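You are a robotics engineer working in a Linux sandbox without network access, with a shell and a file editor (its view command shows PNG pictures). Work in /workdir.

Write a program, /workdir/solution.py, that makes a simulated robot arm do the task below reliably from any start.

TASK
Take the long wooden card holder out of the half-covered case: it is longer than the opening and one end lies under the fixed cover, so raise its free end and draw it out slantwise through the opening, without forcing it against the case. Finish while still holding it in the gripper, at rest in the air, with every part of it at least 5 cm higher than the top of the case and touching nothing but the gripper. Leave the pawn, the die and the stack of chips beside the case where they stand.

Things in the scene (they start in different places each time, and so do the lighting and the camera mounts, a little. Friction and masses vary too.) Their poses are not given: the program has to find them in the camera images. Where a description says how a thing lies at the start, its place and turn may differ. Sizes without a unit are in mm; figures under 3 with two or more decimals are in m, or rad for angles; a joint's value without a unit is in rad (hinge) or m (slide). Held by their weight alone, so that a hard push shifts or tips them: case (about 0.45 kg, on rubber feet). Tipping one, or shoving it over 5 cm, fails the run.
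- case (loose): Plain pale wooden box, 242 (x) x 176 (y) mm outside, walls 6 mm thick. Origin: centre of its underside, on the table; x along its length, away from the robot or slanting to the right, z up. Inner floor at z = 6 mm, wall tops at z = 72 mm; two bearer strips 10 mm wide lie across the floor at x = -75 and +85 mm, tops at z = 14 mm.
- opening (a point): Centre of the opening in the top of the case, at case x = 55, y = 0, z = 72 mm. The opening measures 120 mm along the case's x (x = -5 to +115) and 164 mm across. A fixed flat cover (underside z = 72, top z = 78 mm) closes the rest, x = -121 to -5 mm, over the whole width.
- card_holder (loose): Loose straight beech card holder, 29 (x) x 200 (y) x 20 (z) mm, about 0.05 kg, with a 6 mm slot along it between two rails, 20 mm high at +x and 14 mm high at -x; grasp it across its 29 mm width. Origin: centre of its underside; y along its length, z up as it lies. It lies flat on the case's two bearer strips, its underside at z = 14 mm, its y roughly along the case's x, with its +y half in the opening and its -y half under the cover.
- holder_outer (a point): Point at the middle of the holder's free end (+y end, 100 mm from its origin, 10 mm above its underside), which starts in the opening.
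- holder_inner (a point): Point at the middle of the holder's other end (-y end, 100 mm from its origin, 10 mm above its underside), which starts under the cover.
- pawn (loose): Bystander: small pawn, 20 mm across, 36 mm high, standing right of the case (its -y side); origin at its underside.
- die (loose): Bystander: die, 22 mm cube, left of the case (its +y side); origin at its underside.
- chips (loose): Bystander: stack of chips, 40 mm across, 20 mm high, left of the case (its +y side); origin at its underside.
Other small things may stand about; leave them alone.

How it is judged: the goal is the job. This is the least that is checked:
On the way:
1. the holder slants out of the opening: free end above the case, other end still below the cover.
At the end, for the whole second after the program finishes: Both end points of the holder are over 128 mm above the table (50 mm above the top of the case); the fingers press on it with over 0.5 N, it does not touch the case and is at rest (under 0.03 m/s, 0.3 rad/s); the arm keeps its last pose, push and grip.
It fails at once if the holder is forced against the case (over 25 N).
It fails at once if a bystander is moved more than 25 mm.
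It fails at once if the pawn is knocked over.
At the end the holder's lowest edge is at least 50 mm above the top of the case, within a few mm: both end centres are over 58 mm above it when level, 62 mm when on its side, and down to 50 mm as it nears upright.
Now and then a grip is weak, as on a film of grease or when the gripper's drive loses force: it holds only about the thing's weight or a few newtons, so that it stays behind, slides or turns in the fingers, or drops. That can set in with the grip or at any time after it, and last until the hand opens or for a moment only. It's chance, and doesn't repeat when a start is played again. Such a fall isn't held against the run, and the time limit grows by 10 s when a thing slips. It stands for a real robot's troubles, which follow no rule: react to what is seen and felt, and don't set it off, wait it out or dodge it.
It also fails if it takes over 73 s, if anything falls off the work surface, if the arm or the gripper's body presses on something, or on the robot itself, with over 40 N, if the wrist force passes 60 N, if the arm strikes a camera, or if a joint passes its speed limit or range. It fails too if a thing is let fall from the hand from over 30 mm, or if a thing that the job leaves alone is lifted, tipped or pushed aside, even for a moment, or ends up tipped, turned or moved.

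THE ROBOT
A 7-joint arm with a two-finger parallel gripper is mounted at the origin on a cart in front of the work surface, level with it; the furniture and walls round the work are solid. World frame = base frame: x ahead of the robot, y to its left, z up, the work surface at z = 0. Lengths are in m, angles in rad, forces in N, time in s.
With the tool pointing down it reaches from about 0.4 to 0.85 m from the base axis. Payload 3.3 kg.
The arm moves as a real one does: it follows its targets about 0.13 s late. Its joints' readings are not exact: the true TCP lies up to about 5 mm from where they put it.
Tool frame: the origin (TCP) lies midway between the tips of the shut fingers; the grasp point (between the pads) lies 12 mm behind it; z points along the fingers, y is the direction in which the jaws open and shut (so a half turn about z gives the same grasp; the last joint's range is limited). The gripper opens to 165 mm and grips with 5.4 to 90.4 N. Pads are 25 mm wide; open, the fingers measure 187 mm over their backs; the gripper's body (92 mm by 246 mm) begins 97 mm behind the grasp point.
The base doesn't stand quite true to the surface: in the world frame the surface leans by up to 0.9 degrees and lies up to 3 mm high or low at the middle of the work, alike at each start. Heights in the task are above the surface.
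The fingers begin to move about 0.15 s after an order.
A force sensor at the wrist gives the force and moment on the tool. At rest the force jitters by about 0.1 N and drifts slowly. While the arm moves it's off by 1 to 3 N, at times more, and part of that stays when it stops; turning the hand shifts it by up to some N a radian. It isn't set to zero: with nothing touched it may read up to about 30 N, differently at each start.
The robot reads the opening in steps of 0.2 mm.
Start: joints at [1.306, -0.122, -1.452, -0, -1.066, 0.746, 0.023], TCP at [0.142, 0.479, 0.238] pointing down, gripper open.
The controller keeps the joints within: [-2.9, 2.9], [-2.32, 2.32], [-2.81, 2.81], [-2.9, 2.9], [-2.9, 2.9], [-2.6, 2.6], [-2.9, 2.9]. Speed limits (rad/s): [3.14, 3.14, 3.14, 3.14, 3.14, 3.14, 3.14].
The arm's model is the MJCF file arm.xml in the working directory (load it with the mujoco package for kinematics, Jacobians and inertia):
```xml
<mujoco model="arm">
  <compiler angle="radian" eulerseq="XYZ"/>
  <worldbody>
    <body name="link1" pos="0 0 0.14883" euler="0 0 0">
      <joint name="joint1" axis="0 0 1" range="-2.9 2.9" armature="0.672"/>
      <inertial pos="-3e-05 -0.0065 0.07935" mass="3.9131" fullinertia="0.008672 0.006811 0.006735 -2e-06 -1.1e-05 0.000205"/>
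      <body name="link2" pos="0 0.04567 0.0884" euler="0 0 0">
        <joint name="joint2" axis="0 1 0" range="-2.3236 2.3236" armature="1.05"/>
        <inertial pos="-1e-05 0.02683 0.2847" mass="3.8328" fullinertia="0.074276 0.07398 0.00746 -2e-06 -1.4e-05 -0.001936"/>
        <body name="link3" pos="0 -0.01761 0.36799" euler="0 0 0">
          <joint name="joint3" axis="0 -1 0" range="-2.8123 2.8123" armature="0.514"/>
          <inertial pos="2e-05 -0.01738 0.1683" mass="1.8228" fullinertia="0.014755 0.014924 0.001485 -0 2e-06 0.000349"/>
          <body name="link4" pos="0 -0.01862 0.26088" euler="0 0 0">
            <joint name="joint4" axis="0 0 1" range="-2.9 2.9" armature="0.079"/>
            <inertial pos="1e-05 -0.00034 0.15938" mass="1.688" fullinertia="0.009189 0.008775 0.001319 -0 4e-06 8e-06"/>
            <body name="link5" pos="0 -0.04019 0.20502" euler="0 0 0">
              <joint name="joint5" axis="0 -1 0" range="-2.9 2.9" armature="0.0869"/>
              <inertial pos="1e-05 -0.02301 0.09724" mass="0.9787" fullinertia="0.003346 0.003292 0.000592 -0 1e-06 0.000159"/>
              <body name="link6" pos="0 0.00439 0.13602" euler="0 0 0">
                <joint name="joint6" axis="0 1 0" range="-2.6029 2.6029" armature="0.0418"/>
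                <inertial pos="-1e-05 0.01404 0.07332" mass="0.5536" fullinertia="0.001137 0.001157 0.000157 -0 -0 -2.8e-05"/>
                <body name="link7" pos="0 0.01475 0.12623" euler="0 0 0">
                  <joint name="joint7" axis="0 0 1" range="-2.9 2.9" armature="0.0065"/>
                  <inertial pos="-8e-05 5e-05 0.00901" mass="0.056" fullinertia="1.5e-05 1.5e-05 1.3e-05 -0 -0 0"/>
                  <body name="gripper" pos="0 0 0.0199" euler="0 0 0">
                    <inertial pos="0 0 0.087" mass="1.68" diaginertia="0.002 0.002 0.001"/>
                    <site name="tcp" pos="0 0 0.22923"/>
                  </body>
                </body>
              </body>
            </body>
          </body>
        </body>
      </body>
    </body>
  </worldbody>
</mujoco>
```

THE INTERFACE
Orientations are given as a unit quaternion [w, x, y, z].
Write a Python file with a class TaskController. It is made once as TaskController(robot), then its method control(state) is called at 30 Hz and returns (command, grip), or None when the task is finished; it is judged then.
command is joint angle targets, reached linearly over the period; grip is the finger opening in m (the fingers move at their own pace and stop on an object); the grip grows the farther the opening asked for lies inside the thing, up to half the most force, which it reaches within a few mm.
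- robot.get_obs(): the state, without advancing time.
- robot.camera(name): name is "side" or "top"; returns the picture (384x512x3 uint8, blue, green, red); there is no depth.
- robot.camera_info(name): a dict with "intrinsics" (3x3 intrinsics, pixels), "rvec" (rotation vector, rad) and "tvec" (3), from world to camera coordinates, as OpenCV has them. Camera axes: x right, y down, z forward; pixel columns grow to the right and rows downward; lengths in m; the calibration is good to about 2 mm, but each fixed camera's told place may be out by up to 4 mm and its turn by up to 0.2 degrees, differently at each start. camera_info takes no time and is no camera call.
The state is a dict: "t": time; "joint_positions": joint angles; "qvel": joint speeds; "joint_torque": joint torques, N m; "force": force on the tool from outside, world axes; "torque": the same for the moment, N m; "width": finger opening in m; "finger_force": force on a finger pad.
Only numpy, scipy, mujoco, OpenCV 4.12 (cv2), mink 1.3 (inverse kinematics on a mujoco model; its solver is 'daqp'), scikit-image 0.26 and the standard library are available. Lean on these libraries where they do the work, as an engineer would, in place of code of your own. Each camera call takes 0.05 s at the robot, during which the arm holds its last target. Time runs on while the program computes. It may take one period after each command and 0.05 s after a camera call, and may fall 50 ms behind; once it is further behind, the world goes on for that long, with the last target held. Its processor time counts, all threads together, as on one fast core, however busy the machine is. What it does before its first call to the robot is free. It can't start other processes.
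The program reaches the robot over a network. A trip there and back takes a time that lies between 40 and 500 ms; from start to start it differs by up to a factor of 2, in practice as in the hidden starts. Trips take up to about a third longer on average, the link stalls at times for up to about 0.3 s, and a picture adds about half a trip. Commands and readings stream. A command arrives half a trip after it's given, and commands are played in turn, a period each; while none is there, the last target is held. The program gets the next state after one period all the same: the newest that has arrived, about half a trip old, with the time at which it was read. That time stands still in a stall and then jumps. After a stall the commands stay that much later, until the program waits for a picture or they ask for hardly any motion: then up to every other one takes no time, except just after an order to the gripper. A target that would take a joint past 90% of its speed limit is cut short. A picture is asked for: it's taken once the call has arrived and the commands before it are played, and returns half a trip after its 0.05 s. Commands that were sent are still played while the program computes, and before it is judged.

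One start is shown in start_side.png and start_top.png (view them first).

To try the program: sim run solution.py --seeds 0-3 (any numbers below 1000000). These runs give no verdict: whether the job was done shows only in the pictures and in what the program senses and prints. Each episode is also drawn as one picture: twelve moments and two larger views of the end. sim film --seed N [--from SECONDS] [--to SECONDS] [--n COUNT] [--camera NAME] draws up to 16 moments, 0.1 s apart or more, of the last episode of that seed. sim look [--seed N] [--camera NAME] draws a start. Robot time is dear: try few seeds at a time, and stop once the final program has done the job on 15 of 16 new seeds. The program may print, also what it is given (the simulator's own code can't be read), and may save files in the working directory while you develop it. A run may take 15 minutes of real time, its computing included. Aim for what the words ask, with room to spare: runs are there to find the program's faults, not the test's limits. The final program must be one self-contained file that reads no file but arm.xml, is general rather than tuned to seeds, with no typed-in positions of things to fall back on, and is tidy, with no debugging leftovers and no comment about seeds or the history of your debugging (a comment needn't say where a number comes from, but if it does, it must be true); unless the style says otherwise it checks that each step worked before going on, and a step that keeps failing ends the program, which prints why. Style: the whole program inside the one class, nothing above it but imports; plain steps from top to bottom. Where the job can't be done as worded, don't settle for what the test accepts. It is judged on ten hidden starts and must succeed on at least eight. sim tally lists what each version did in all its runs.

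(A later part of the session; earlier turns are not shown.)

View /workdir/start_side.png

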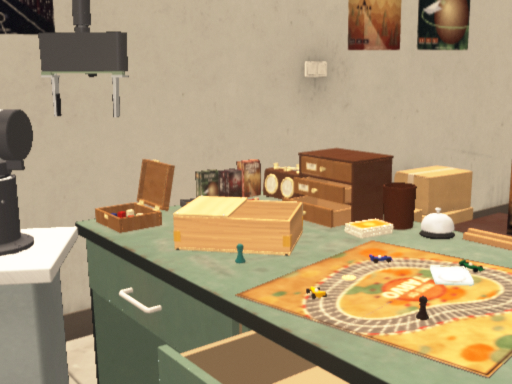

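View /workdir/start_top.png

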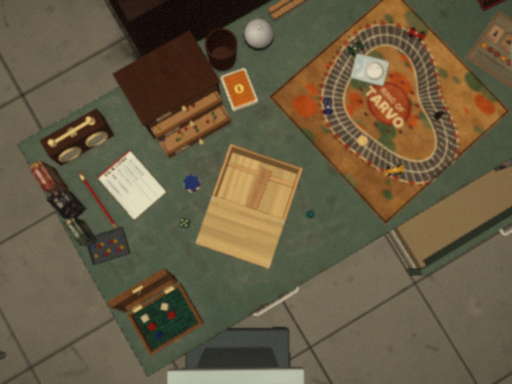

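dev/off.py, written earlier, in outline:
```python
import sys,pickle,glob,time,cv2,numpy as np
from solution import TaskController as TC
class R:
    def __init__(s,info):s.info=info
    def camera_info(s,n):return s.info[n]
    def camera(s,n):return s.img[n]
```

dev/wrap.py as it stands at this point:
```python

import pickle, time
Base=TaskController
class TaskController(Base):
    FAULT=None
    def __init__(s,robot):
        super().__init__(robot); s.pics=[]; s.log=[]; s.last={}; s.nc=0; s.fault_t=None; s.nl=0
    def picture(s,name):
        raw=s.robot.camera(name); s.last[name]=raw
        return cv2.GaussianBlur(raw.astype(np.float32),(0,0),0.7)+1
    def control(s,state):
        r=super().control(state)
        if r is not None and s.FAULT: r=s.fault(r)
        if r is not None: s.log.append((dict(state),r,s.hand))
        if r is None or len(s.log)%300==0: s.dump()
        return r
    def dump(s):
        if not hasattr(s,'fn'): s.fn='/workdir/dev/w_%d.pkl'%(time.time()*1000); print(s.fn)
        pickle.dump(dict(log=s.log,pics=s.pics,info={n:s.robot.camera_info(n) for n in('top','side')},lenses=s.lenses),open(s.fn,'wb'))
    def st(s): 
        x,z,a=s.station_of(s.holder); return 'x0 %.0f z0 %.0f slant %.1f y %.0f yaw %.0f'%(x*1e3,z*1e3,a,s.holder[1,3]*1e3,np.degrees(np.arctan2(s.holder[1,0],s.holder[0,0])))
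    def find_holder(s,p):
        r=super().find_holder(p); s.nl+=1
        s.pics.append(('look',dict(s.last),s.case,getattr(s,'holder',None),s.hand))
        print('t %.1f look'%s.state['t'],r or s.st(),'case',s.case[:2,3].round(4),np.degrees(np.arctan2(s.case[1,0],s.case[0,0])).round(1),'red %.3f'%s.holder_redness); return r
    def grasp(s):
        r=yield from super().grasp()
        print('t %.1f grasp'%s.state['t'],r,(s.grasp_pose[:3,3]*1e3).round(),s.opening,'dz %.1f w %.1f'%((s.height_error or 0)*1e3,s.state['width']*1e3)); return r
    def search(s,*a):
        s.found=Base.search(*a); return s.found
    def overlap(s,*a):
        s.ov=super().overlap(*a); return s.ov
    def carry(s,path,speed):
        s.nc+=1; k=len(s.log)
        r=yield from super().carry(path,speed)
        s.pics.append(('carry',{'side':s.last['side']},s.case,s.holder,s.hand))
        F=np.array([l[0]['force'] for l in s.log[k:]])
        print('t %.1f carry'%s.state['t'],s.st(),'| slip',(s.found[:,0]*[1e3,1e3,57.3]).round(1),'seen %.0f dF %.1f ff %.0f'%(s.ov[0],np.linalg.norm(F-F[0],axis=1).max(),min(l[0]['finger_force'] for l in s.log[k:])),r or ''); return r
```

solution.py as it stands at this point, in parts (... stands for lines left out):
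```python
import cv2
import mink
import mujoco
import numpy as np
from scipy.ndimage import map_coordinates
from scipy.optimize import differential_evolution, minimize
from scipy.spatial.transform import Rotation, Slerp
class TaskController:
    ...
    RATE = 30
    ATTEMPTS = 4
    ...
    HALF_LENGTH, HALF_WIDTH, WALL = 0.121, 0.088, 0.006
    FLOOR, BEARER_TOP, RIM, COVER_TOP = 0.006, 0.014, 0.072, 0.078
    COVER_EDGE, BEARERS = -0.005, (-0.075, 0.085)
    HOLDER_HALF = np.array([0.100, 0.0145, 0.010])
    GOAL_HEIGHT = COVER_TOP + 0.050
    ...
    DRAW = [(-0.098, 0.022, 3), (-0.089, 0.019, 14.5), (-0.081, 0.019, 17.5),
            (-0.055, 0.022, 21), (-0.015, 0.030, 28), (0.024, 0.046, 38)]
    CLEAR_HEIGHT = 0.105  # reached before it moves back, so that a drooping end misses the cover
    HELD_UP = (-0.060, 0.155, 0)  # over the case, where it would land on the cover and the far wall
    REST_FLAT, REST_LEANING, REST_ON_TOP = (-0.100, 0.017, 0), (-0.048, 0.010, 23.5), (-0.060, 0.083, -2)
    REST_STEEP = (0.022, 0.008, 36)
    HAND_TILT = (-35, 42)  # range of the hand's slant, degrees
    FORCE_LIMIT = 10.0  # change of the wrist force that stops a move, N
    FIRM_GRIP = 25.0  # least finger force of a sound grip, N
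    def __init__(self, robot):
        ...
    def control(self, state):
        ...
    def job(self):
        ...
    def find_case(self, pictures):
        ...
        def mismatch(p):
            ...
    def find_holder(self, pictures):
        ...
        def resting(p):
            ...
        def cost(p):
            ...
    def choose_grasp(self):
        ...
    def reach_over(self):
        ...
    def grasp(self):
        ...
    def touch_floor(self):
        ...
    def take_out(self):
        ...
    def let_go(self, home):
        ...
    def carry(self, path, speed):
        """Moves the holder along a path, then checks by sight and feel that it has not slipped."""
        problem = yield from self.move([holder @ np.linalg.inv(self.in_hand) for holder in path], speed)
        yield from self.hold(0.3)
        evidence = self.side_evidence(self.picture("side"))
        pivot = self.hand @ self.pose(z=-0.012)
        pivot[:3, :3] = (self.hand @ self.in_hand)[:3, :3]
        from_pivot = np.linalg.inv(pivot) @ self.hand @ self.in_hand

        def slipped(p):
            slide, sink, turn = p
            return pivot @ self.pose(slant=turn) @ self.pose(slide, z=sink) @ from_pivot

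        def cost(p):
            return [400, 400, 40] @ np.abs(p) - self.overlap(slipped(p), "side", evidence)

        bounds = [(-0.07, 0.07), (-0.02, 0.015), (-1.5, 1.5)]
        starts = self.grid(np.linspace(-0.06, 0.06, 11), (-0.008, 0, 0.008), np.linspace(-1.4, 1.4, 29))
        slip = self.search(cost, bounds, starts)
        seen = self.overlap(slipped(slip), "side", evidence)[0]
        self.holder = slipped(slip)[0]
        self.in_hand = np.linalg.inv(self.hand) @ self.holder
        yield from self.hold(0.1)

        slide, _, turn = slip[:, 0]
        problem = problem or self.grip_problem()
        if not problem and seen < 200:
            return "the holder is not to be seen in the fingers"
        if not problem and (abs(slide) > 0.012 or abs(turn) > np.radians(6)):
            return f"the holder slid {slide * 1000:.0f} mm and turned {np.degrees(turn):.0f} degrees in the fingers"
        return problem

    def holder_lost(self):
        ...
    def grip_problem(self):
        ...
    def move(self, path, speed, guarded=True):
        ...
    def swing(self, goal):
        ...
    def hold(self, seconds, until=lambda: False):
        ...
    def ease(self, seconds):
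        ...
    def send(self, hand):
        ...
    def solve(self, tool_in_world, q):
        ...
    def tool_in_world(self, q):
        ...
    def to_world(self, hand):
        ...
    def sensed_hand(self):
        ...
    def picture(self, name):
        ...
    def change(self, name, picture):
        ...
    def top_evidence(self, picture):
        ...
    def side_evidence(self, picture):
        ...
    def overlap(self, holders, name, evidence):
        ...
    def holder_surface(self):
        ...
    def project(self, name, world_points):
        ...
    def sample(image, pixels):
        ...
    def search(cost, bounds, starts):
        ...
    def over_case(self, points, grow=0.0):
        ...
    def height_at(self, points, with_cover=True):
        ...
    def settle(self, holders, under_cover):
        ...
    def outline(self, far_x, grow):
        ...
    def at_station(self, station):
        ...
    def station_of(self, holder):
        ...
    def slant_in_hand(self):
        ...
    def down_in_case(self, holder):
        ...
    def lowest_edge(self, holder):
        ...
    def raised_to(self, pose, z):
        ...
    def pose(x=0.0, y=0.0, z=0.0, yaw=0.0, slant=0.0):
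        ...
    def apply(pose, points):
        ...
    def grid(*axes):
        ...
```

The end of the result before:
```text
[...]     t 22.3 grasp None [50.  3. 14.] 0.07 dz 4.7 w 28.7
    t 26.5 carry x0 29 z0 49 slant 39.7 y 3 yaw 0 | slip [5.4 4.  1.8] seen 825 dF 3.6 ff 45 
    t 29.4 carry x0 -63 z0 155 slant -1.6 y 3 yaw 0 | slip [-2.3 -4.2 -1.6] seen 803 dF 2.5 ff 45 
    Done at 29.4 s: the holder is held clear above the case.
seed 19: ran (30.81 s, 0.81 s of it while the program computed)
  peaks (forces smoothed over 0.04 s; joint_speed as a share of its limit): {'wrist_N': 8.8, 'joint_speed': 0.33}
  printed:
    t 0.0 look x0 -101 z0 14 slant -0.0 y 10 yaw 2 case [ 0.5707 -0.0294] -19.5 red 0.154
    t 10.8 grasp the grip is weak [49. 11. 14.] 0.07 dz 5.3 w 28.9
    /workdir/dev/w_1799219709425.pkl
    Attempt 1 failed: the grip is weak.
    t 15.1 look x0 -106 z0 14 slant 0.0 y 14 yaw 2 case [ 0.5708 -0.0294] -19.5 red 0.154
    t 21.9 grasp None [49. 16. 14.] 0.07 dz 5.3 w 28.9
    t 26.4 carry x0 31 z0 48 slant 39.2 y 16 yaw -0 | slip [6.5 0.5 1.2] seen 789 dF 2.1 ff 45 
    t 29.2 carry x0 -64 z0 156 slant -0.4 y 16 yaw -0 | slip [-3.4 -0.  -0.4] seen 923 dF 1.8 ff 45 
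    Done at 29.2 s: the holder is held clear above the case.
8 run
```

```bash
cd /workdir; python - <<'E'
s=open('solution.py').read()
def rep(a,b):
    global s
    assert s.count(a)==1,a
    s=s.replace(a,b)
rep('''        pivot = self.hand @ self.pose(z=-0.012)
''','''        body = self.apply(self.case @ self.hand, self.grid((-0.06, 0.06), (-0.123, 0.123), (-0.2, -0.095)))
        cv2.fillConvexPoly(evidence, cv2.convexHull(self.project("side", body).round().astype(np.int32)), 0)

        pivot = self.hand @ self.pose(z=-0.012)
''')
rep('''        seen = self.overlap(slipped(slip), "side", evidence)[0]
        self.holder = slipped(slip)[0]
        self.in_hand = np.linalg.inv(self.hand) @ self.holder
''','''        seen = self.overlap(slipped(slip), "side", evidence)[0] > 200
        if seen:
            self.in_hand = np.linalg.inv(self.hand) @ slipped(slip)[0]
        self.holder = self.hand @ self.in_hand
''')
rep("if not problem and seen < 200:","if not problem and not seen:")
open('solution.py','w').write(s)
E
cat >> dev/wrap.py <<'E'
    def fault(s,r):
        kind,leg,xs,dur=s.FAULT
        if s.fault_t is None and s.held_width and s.nc==leg:
            x,z,a=s.station_of(s.hand@s.in_hand)
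            if (leg==1 and x*1e3>xs) or (leg==2 and z*1e3>xs): s.fault_t=len(s.log); s.fw=s.held_width; print('FAULT',s.FAULT,'t %.1f'%s.state['t'])
        if s.fault_t is not None and s.grip>0.01: s.FAULT=None; return r
        if s.fault_t is not None and len(s.log)-s.fault_t<dur*30:
            return r[0],(s.fw+0.004 if kind=='drop' else s.fw+0.0001)
        return r
    def grip_problem(s):
        if s.FAULT and s.fault_t is not None and s.FAULT[0]=='grease': s.state=dict(s.state,finger_force=45.)
        return super().grip_problem()
E
cat > dev/f.sh <<'E'
# name fault seed
cd /workdir; (cat solution.py; sed "s/^    FAULT=None/    FAULT=$2/" dev/wrap.py) > dev/f_$1.py; sim run dev/f_$1.py --seeds $3 > dev/f_$1.txt 2>&1
E
bash dev/f.sh a "('drop',1,-50,0.3)" 20; bash dev/f.sh b "('drop',2,85,0.3)" 21; bash dev/f.sh c "('drop',2,152,0.3)" 22; bash dev/f.sh d "('grease',1,-99,99)" 23;  bash dev/f.sh e "('grease',2,90,99)" 24; cat dev/f_[a-e].txt
```

```text
seed 20: ran (66.4 s, 2.13 s of it while the program computed)
  peaks (forces smoothed over 0.04 s; joint_speed as a share of its limit): {'wrist_N': 12.46, 'joint_speed': 0.33}
  printed:
    t 0.0 look x0 -101 z0 14 slant 0.0 y -10 yaw 3 case [ 0.5507 -0.0486] -20.3 red 0.138
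    /workdir/dev/w_1799219769026.pkl
    t 11.9 grasp None [49. -8. 14.] 0.07 dz 5.5 w 28.9
    FAULT ('drop', 1, -50, 0.3) t 13.6
    t 15.6 carry x0 2 z0 37 slant 32.6 y -8 yaw -0 | slip [-35.2   6.4 -85.2] seen 33 dF 2.4 ff 0 the holder slipped from between the pads
    Attempt 1 failed: the holder slipped from between the pads.
    t 19.6 look x0 -85 z0 14 slant 0.1 y -12 yaw -2 case [ 0.5505 -0.0486] -20.3 red 0.138
    t 27.5 grasp None [ 49. -13.  14.] 0.07 dz 5.5 w 28.1
    t 32.2 carry x0 24 z0 46 slant 38.0 y -13 yaw -0 | slip [11.8  0.9 51.2] seen 177 dF 3.8 ff 45 the holder is not to be seen in the fingers
    Going on from where the holder is now: the holder is not to be seen in the fingers.
    t 33.8 carry x0 24 z0 46 slant 38.0 y -13 yaw -0 | slip [-43.3  15.   14.3] seen 170 dF 0.7 ff 45 the holder is not to be seen in the fingers
    Attempt 2 failed: the holder is not to be seen in the fingers.
    t 39.8 look x0 -41 z0 6 slant 22.5 y -22 yaw -3 case [ 0.543 -0.046] -21.2 red 0.138
    t 47.1 grasp the grip is weak [ 51. -23.  44.] 0.07 dz 5.5 w 28.9
    Attempt 3 failed: the grip is weak.
    t 51.4 look x0 -42 z0 7 slant 22.3 y -28 yaw -4 case [ 0.543 -0.046] -21.3 red 0.138
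    t 58.6 grasp None [ 50. -29.  45.] 0.056 dz 5.5 w 28.9
    t 61.6 carry x0 22 z0 44 slant 38.0 y -25 yaw -0 | slip [-3.1 -0.5 -0. ] seen 739 dF 1.7 ff 45 
    t 64.6 carry x0 -63 z0 155 slant -0.1 y -25 yaw -0 | slip [-2.6 -0.2 -0.1] seen 981 dF 4.0 ff 45 
    Done at 64.6 s: the holder is held clear above the case.
seed 20 drawn, picture: /workdir/pics/film_29_20.png
1 run
seed 21: ran (36.62 s, 1.43 s of it while the program computed)
  peaks (forces smoothed over 0.04 s; joint_speed as a share of its limit): {'wrist_N': 8.12, 'joint_speed': 0.33}
  printed:
    t 0.0 look x0 -98 z0 14 slant 0.0 y 3 yaw -2 case [ 0.5591 -0.0716] -23.0 red 0.161
    t 10.8 grasp None [52.  1. 14.] 0.07 dz 5.7 w 28.9
    /workdir/dev/w_1799219826877.pkl
    t 15.1 carry x0 29 z0 48 slant 37.8 y 1 yaw 0 | slip [ 4.6 -2.3 -0.2] seen 864 dF 1.8 ff 45 
    FAULT ('drop', 2, 85, 0.3) t 15.7
    t 17.2 carry x0 -27 z0 129 slant 17.4 y 1 yaw 0 | slip [-40.3  10.5 -82.5] seen 28 dF 3.3 ff 0 the holder slipped from between the pads
    Attempt 1 failed: the holder slipped from between the pads.
    t 20.7 look x0 -60 z0 6 slant 19.8 y 6 yaw 22 case [ 0.5592 -0.0717] -23.0 red 0.161
    t 27.5 grasp None [50. 16. 48.] 0.07 dz 5.7 w 28.9
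    t 30.9 carry x0 45 z0 26 slant 49.4 y 16 yaw -0 | slip [-1.8 -4.  11.4] seen 719 dF 2.8 ff 21 the holder slid -2 mm and turned 11 degrees in the fingers
    Going on from where the holder is now: the holder slid -2 mm and turned 11 degrees in the fingers.
    t 32.3 carry x0 23 z0 44 slant 38.4 y 16 yaw -0 | slip [-1.7 -0.1  0.4] seen 877 dF 4.4 ff 45 
    t 35.0 carry x0 -58 z0 156 slant 0.5 y 16 yaw -0 | slip [2.2 2.3 0.5] seen 962 dF 3.6 ff 45 
    Done at 35.0 s: the holder is held clear above the case.
seed 21 drawn, picture: /workdir/pics/film_30_21.png
1 run
seed 22: ran (31.33 s, 1.18 s of it while the program computed)
  peaks (forces smoothed over 0.04 s; joint_speed as a share of its limit): {'wrist_N': 8.59, 'joint_speed': 0.34}
  printed:
    t 0.0 look x0 -101 z0 14 slant 0.0 y 11 yaw 2 case [ 0.5537 -0.0887] -14.1 red 0.158
    t 10.7 grasp None [49. 13. 14.] 0.07 dz 5.7 w 28.7
    /workdir/dev/w_1799219863717.pkl
    t 15.0 carry x0 27 z0 47 slant 38.9 y 13 yaw 0 | slip [2.9 0.7 0.9] seen 849 dF 2.1 ff 45 
    FAULT ('drop', 2, 152, 0.3) t 16.6
    t 17.8 carry x0 -60 z0 155 slant -0.0 y 13 yaw 0 | slip [-40.5   4.5 -85.9] seen 3 dF 2.3 ff 0 the holder slipped from between the pads
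    Attempt 1 failed: the holder slipped from between the pads.
    t 21.5 look x0 -60 z0 80 slant -2.5 y 15 yaw -5 case [ 0.5535 -0.0886] -14.1 red 0.158
    t 28.0 grasp None [39. 15. 75.] 0.07 dz 5.7 w 28.7
    t 29.7 carry x0 -60 z0 154 slant 0.5 y 15 yaw 0 | slip [-0.4 -0.6  0.5] seen 979 dF 2.3 ff 45 
    Done at 29.7 s: the holder is held clear above the case.
seed 22 drawn, picture: /workdir/pics/film_31_22.png
1 run
seed 23: ran (20.5 s, 0.67 s of it while the program computed)
  peaks (forces smoothed over 0.04 s; joint_speed as a share of its limit): {'wrist_N': 10.11, 'joint_speed': 0.32}
  printed:
    t 0.0 look x0 -99 z0 14 slant -0.0 y 7 yaw -1 case [ 0.5614 -0.0724] -40.6 red 0.193
    /workdir/dev/w_1799219890302.pkl
    t 11.4 grasp None [51.  6. 14.] 0.07 dz 5.6 w 28.9
    FAULT ('grease', 1, -99, 99) t 11.4
    t 15.8 carry x0 23 z0 41 slant 40.1 y 6 yaw -0 | slip [-4.   2.5  2.1] seen 904 dF 3.8 ff 12 
    t 18.8 carry x0 -59 z0 156 slant -1.9 y 6 yaw -0 | slip [ 1.4 -4.1 -1.9] seen 890 dF 2.7 ff 12 
    Done at 18.8 s: the holder is held clear above the case.
seed 23 drawn, picture: /workdir/pics/film_32_23.png
1 run
seed 24: ran (36.25 s, 1.31 s of it while the program computed)
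  peaks (forces smoothed over 0.04 s; joint_speed as a share of its limit): {'wrist_N': 10.79, 'joint_speed': 0.32}
  printed:
    t 0.0 look x0 -102 z0 14 slant 0.0 y 1 yaw -3 case [ 0.5195 -0.052 ] -21.2 red 0.102
    /workdir/dev/w_1799219905675.pkl
    t 11.4 grasp None [48. -1. 14.] 0.07 dz 5.2 w 28.7
    t 13.7 carry x0 -93 z0 20 slant 10.5 y -1 yaw 0 | slip [-43.6   1.5  19.2] seen 2 dF 3.5 ff 0 the holder slipped from between the pads
    Attempt 1 failed: the holder slipped from between the pads.
    t 18.0 look x0 -99 z0 14 slant 0.0 y 10 yaw 0 case [ 0.5195 -0.0521] -21.3 red 0.102
    t 25.3 grasp None [51. 10. 14.] 0.07 dz 5.2 w 28.7
    t 29.9 carry x0 54 z0 28 slant 51.6 y 10 yaw 0 | slip [ 6.   0.5 13.6] seen 732 dF 2.4 ff 15 the holder slid 6 mm and turned 14 degrees in the fingers
    Going on from where the holder is now: the holder slid 6 mm and turned 14 degrees in the fingers.
    t 31.6 carry x0 20 z0 40 slant 38.9 y 10 yaw 0 | slip [-6.7  0.3  0.9] seen 813 dF 4.3 ff 45 
    t 34.5 carry x0 -60 z0 154 slant -1.1 y 10 yaw 0 | slip [ 0.4 -3.5 -1.1] seen 955 dF 4.1 ff 45 
    Done at 34.5 s: the holder is held clear above the case.
seed 24 drawn, picture: /workdir/pics/film_33_24.png
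1 run
```

```bash
cd /workdir; cat > dev/show.py <<'E'
import sys;sys.path.insert(0,'dev')
from off import *
O=[]
for f in sys.argv[1:]:
    d=pickle.load(open(f,'rb'));c=TC(R(d['info']));c.lenses=d['lenses']
    for tag,P,case,H,hand in d['pics'][1:]:
        c.case=case
        for n in P:
            u,v=c.project(n,c.apply(case,np.array([[.04,0,.09 if n=='side' else .05]])))[0].astype(int)
            im=draw(c,P[n],n,None,(u-80,v-64,u+80,v+64));im2=draw(c,P[n],n,H,(u-80,v-64,u+80,v+64));im=cv2.addWeighted(im,.5,im2,.5,0)
            cv2.putText(im,f[-8:-4]+tag,(5,20),0,.7,(0,0,255),2);O.append(im)
while len(O)%4:O.append(O[0]*0)
cv2.imwrite('dev/t.png',np.vstack([np.hstack(O[i:i+4]) for i in range(0,len(O),4)]))
E
python dev/show.py dev/w_1799219769026.pkl dev/w_1799219826877.pkl; sim film --seed 20 --from 26 --to 37 --n 16
```

View /workdir/dev/t.png

```text
picture: /workdir/pics/part_1_20.png
```

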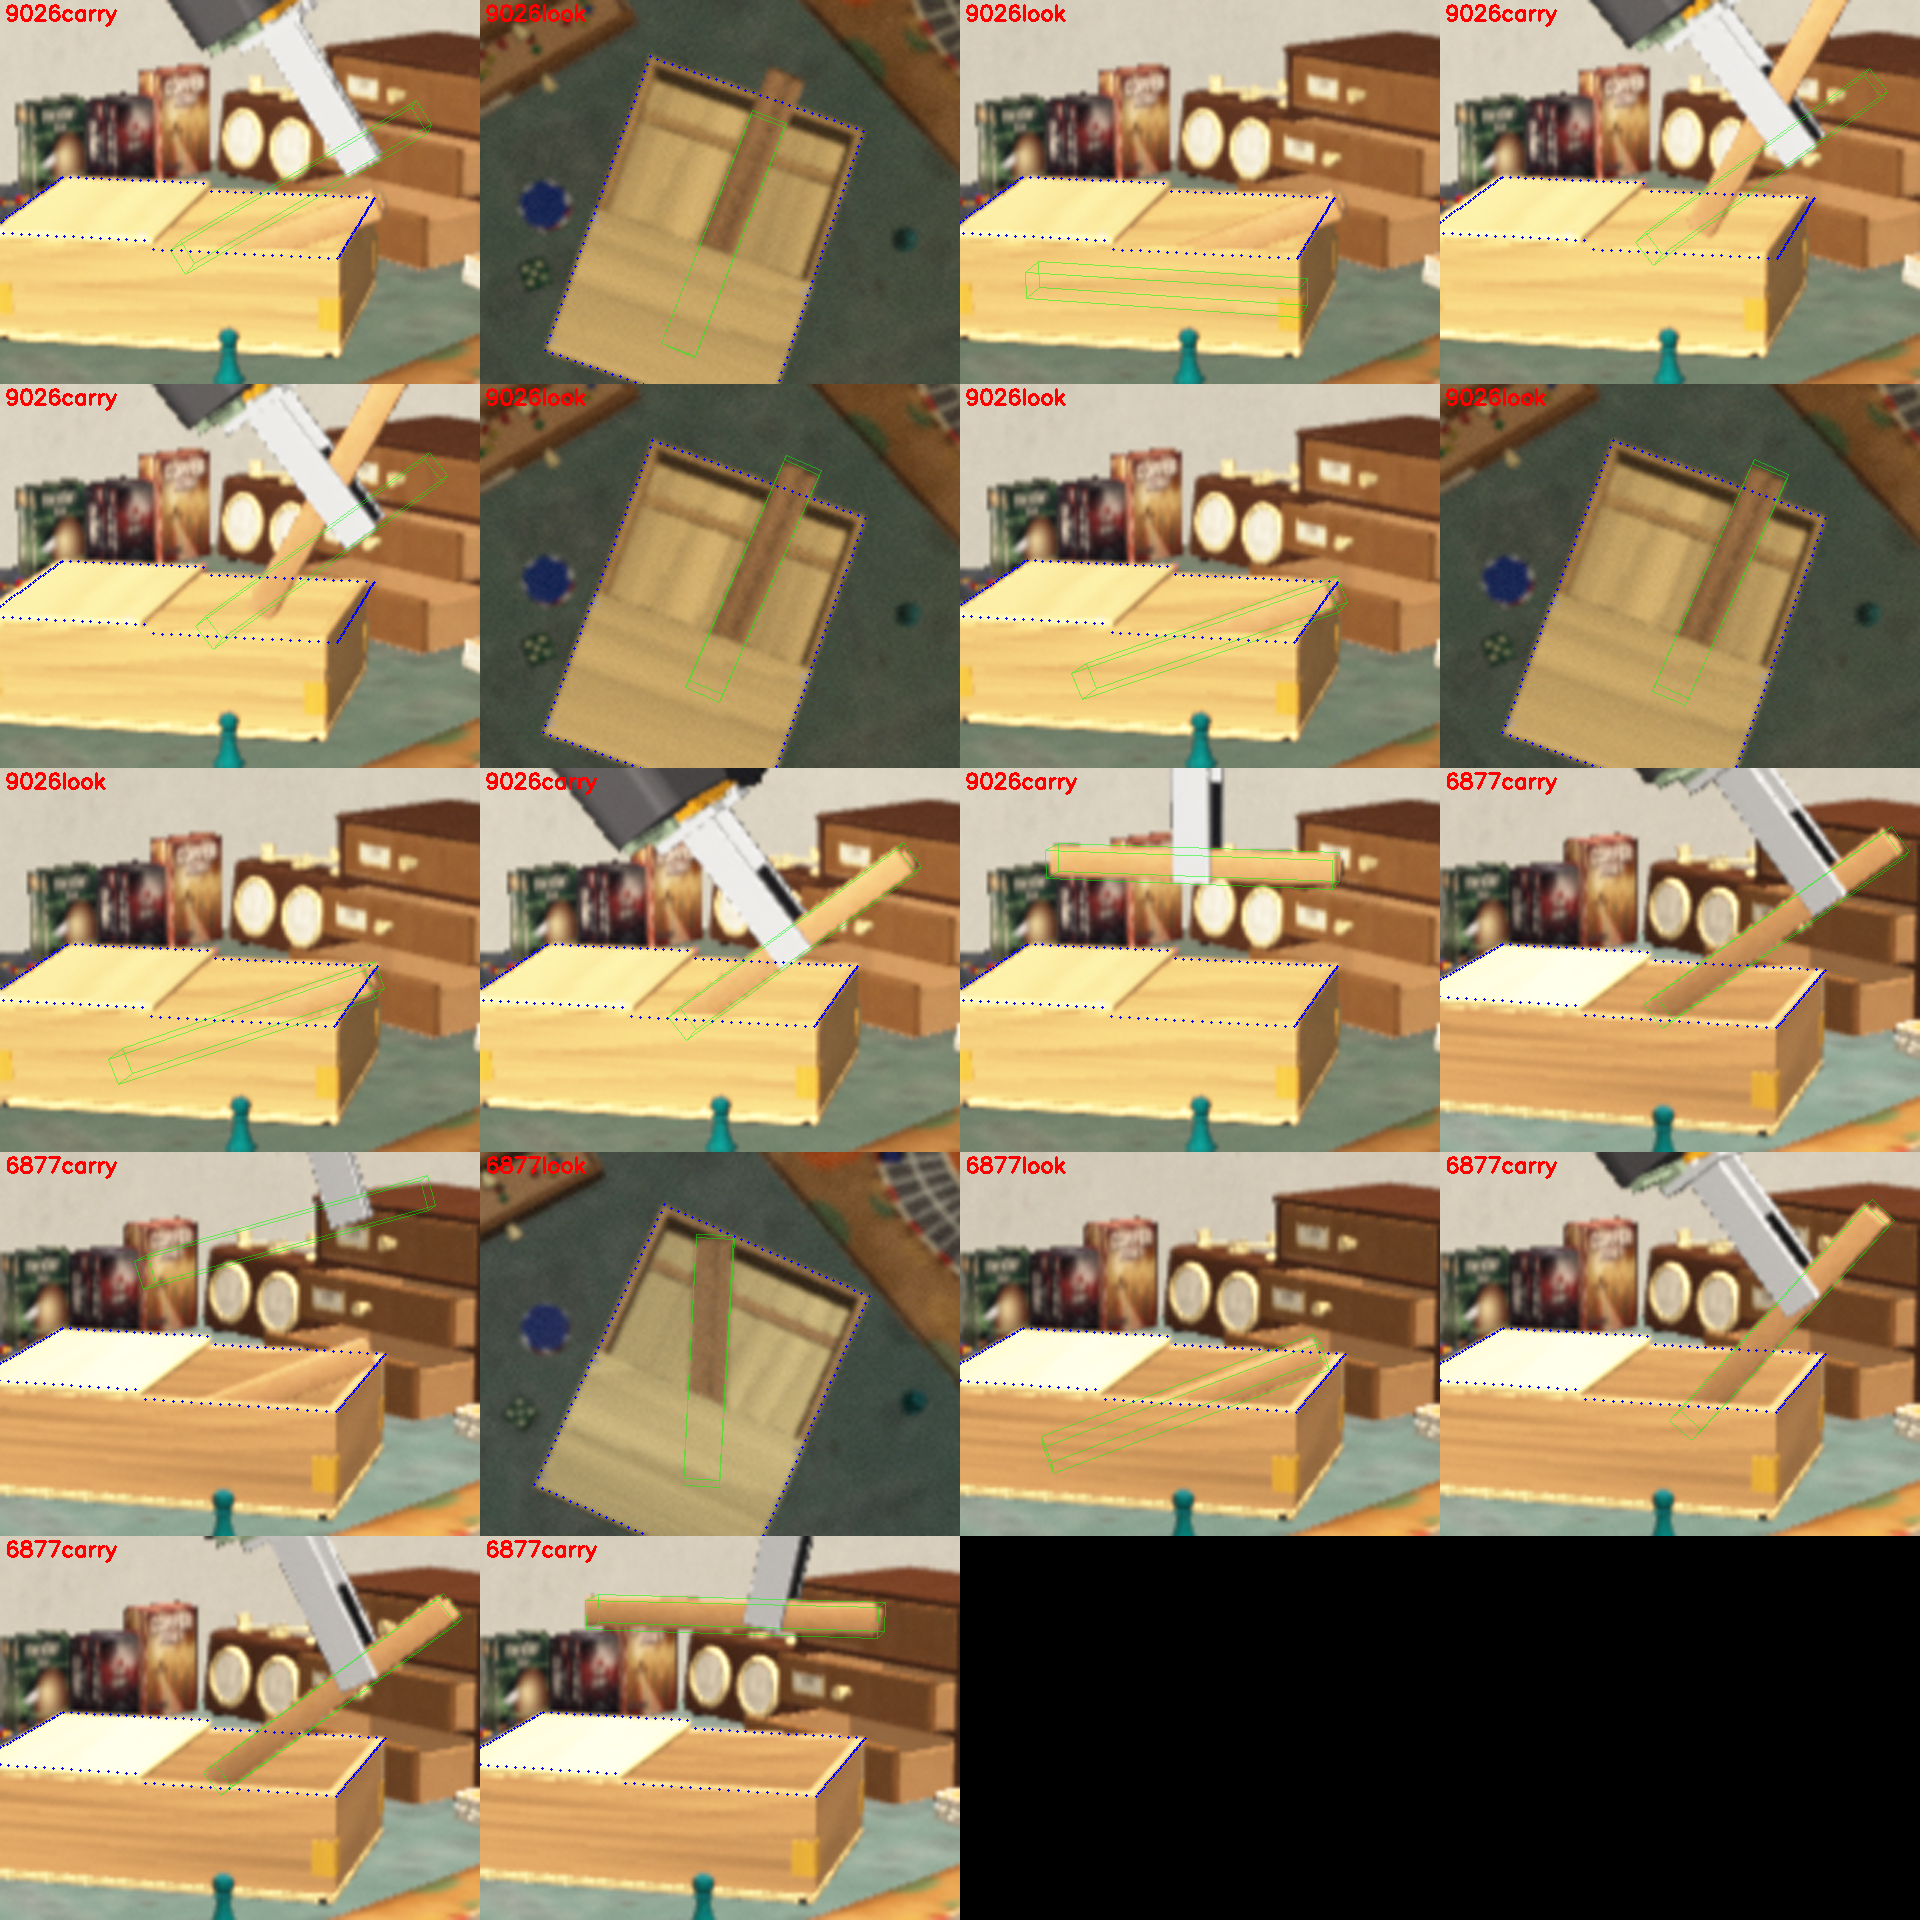

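```bash
cd /workdir; cat > dev/relook.py <<'E'
import sys;sys.path.insert(0,'dev')
from off import *
O=[]
for f in sorted(glob.glob('dev/w_*.pkl')):
    d=pickle.load(open(f,'rb'));r=R(d['info']);c=TC(r)
    looks=[p for p in d['pics'] if p[0]=='look']
    for k,(tag,P,case,H,hand) in enumerate(looks):
        r.img=P;Q={n:c.picture(n) for n in P};c.find_case(Q);t=time.process_time();e=c.find_holder(Q);t=time.process_time()-t
        x,z,a=c.station_of(c.holder)
        ev={'top':c.top_evidence(Q['top']),'side':c.side_evidence(Q['side'])}
        if k or abs(a)>.5 or e or abs(z-.014)>.001:print(f[-8:-4],k,e,'%.0f %.0f %.1f t=%.2f'%(x*1e3,z*1e3,a,t),[c.overlap(c.holder[None],n,ev[n]).round() for n in ev],c.choose_grasp(),(c.grasp_pose[:3,3]*1e3).round())
        if k and (abs(a)>1 or x>-.09) and (len(sys.argv)<2 or f[-8:-4] in sys.argv):
          for n in P:
            u,v=c.project(n,c.apply(c.case,np.array([[.04,0,.09 if n=='side' else .05]])))[0].astype(int)
            im=(P[n]*.4+(ev[n][...,None]+1)*75).astype(np.uint8)
            im=draw(c,im,n,c.holder,(u-80,v-64,u+80,v+64));cv2.putText(im,f[-8:-4],(5,20),0,.7,(0,0,255),2);O.append(im)
while len(O)%4:O.append(O[0]*0)
cv2.imwrite('dev/t.png',np.vstack([np.hstack(O[i:i+4]) for i in range(0,len(O),4)]))
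E
OMP_NUM_THREADS=1 python dev/relook.py
```

View /workdir/dev/t.png

```text
0735 1 None -101 14 -0.0 t=0.25 [array([479.]), array([0.])] None [49.  9. 14.]
0735 2 None -7 73 -0.4 t=0.26 [array([829.]), array([695.])] None [93. 10. 77.]
9299 1 None -103 14 0.0 t=0.25 [array([471.]), array([0.])] None [47. -3. 14.]
9326 1 None -100 14 0.0 t=0.25 [array([461.]), array([0.])] None [49. -6. 14.]
9016 1 None -102 14 0.0 t=0.25 [array([493.]), array([0.])] None [48.  5. 14.]
9321 1 None -95 14 0.0 t=0.24 [array([514.]), array([0.])] None [50.  3. 14.]
9425 1 None -106 14 0.0 t=0.25 [array([432.]), array([0.])] None [49. 16. 14.]
9026 1 None -85 14 0.1 t=0.29 [array([555.]), array([0.])] None [ 49. -13.  14.]
9026 2 None -41 6 22.5 t=0.29 [array([685.]), array([-2.])] None [ 51. -23.  44.]
9026 3 None -42 7 22.3 t=0.28 [array([691.]), array([-9.])] None [ 50. -29.  45.]
6877 1 None -60 6 19.8 t=0.26 [array([623.]), array([206.])] None [50. 16. 48.]
3717 1 None -60 80 -2.5 t=0.27 [array([999.]), array([1127.])] None [39. 15. 75.]
5675 1 None -99 14 0.0 t=0.27 [array([503.]), array([0.])] None [51. 10. 14.]
```

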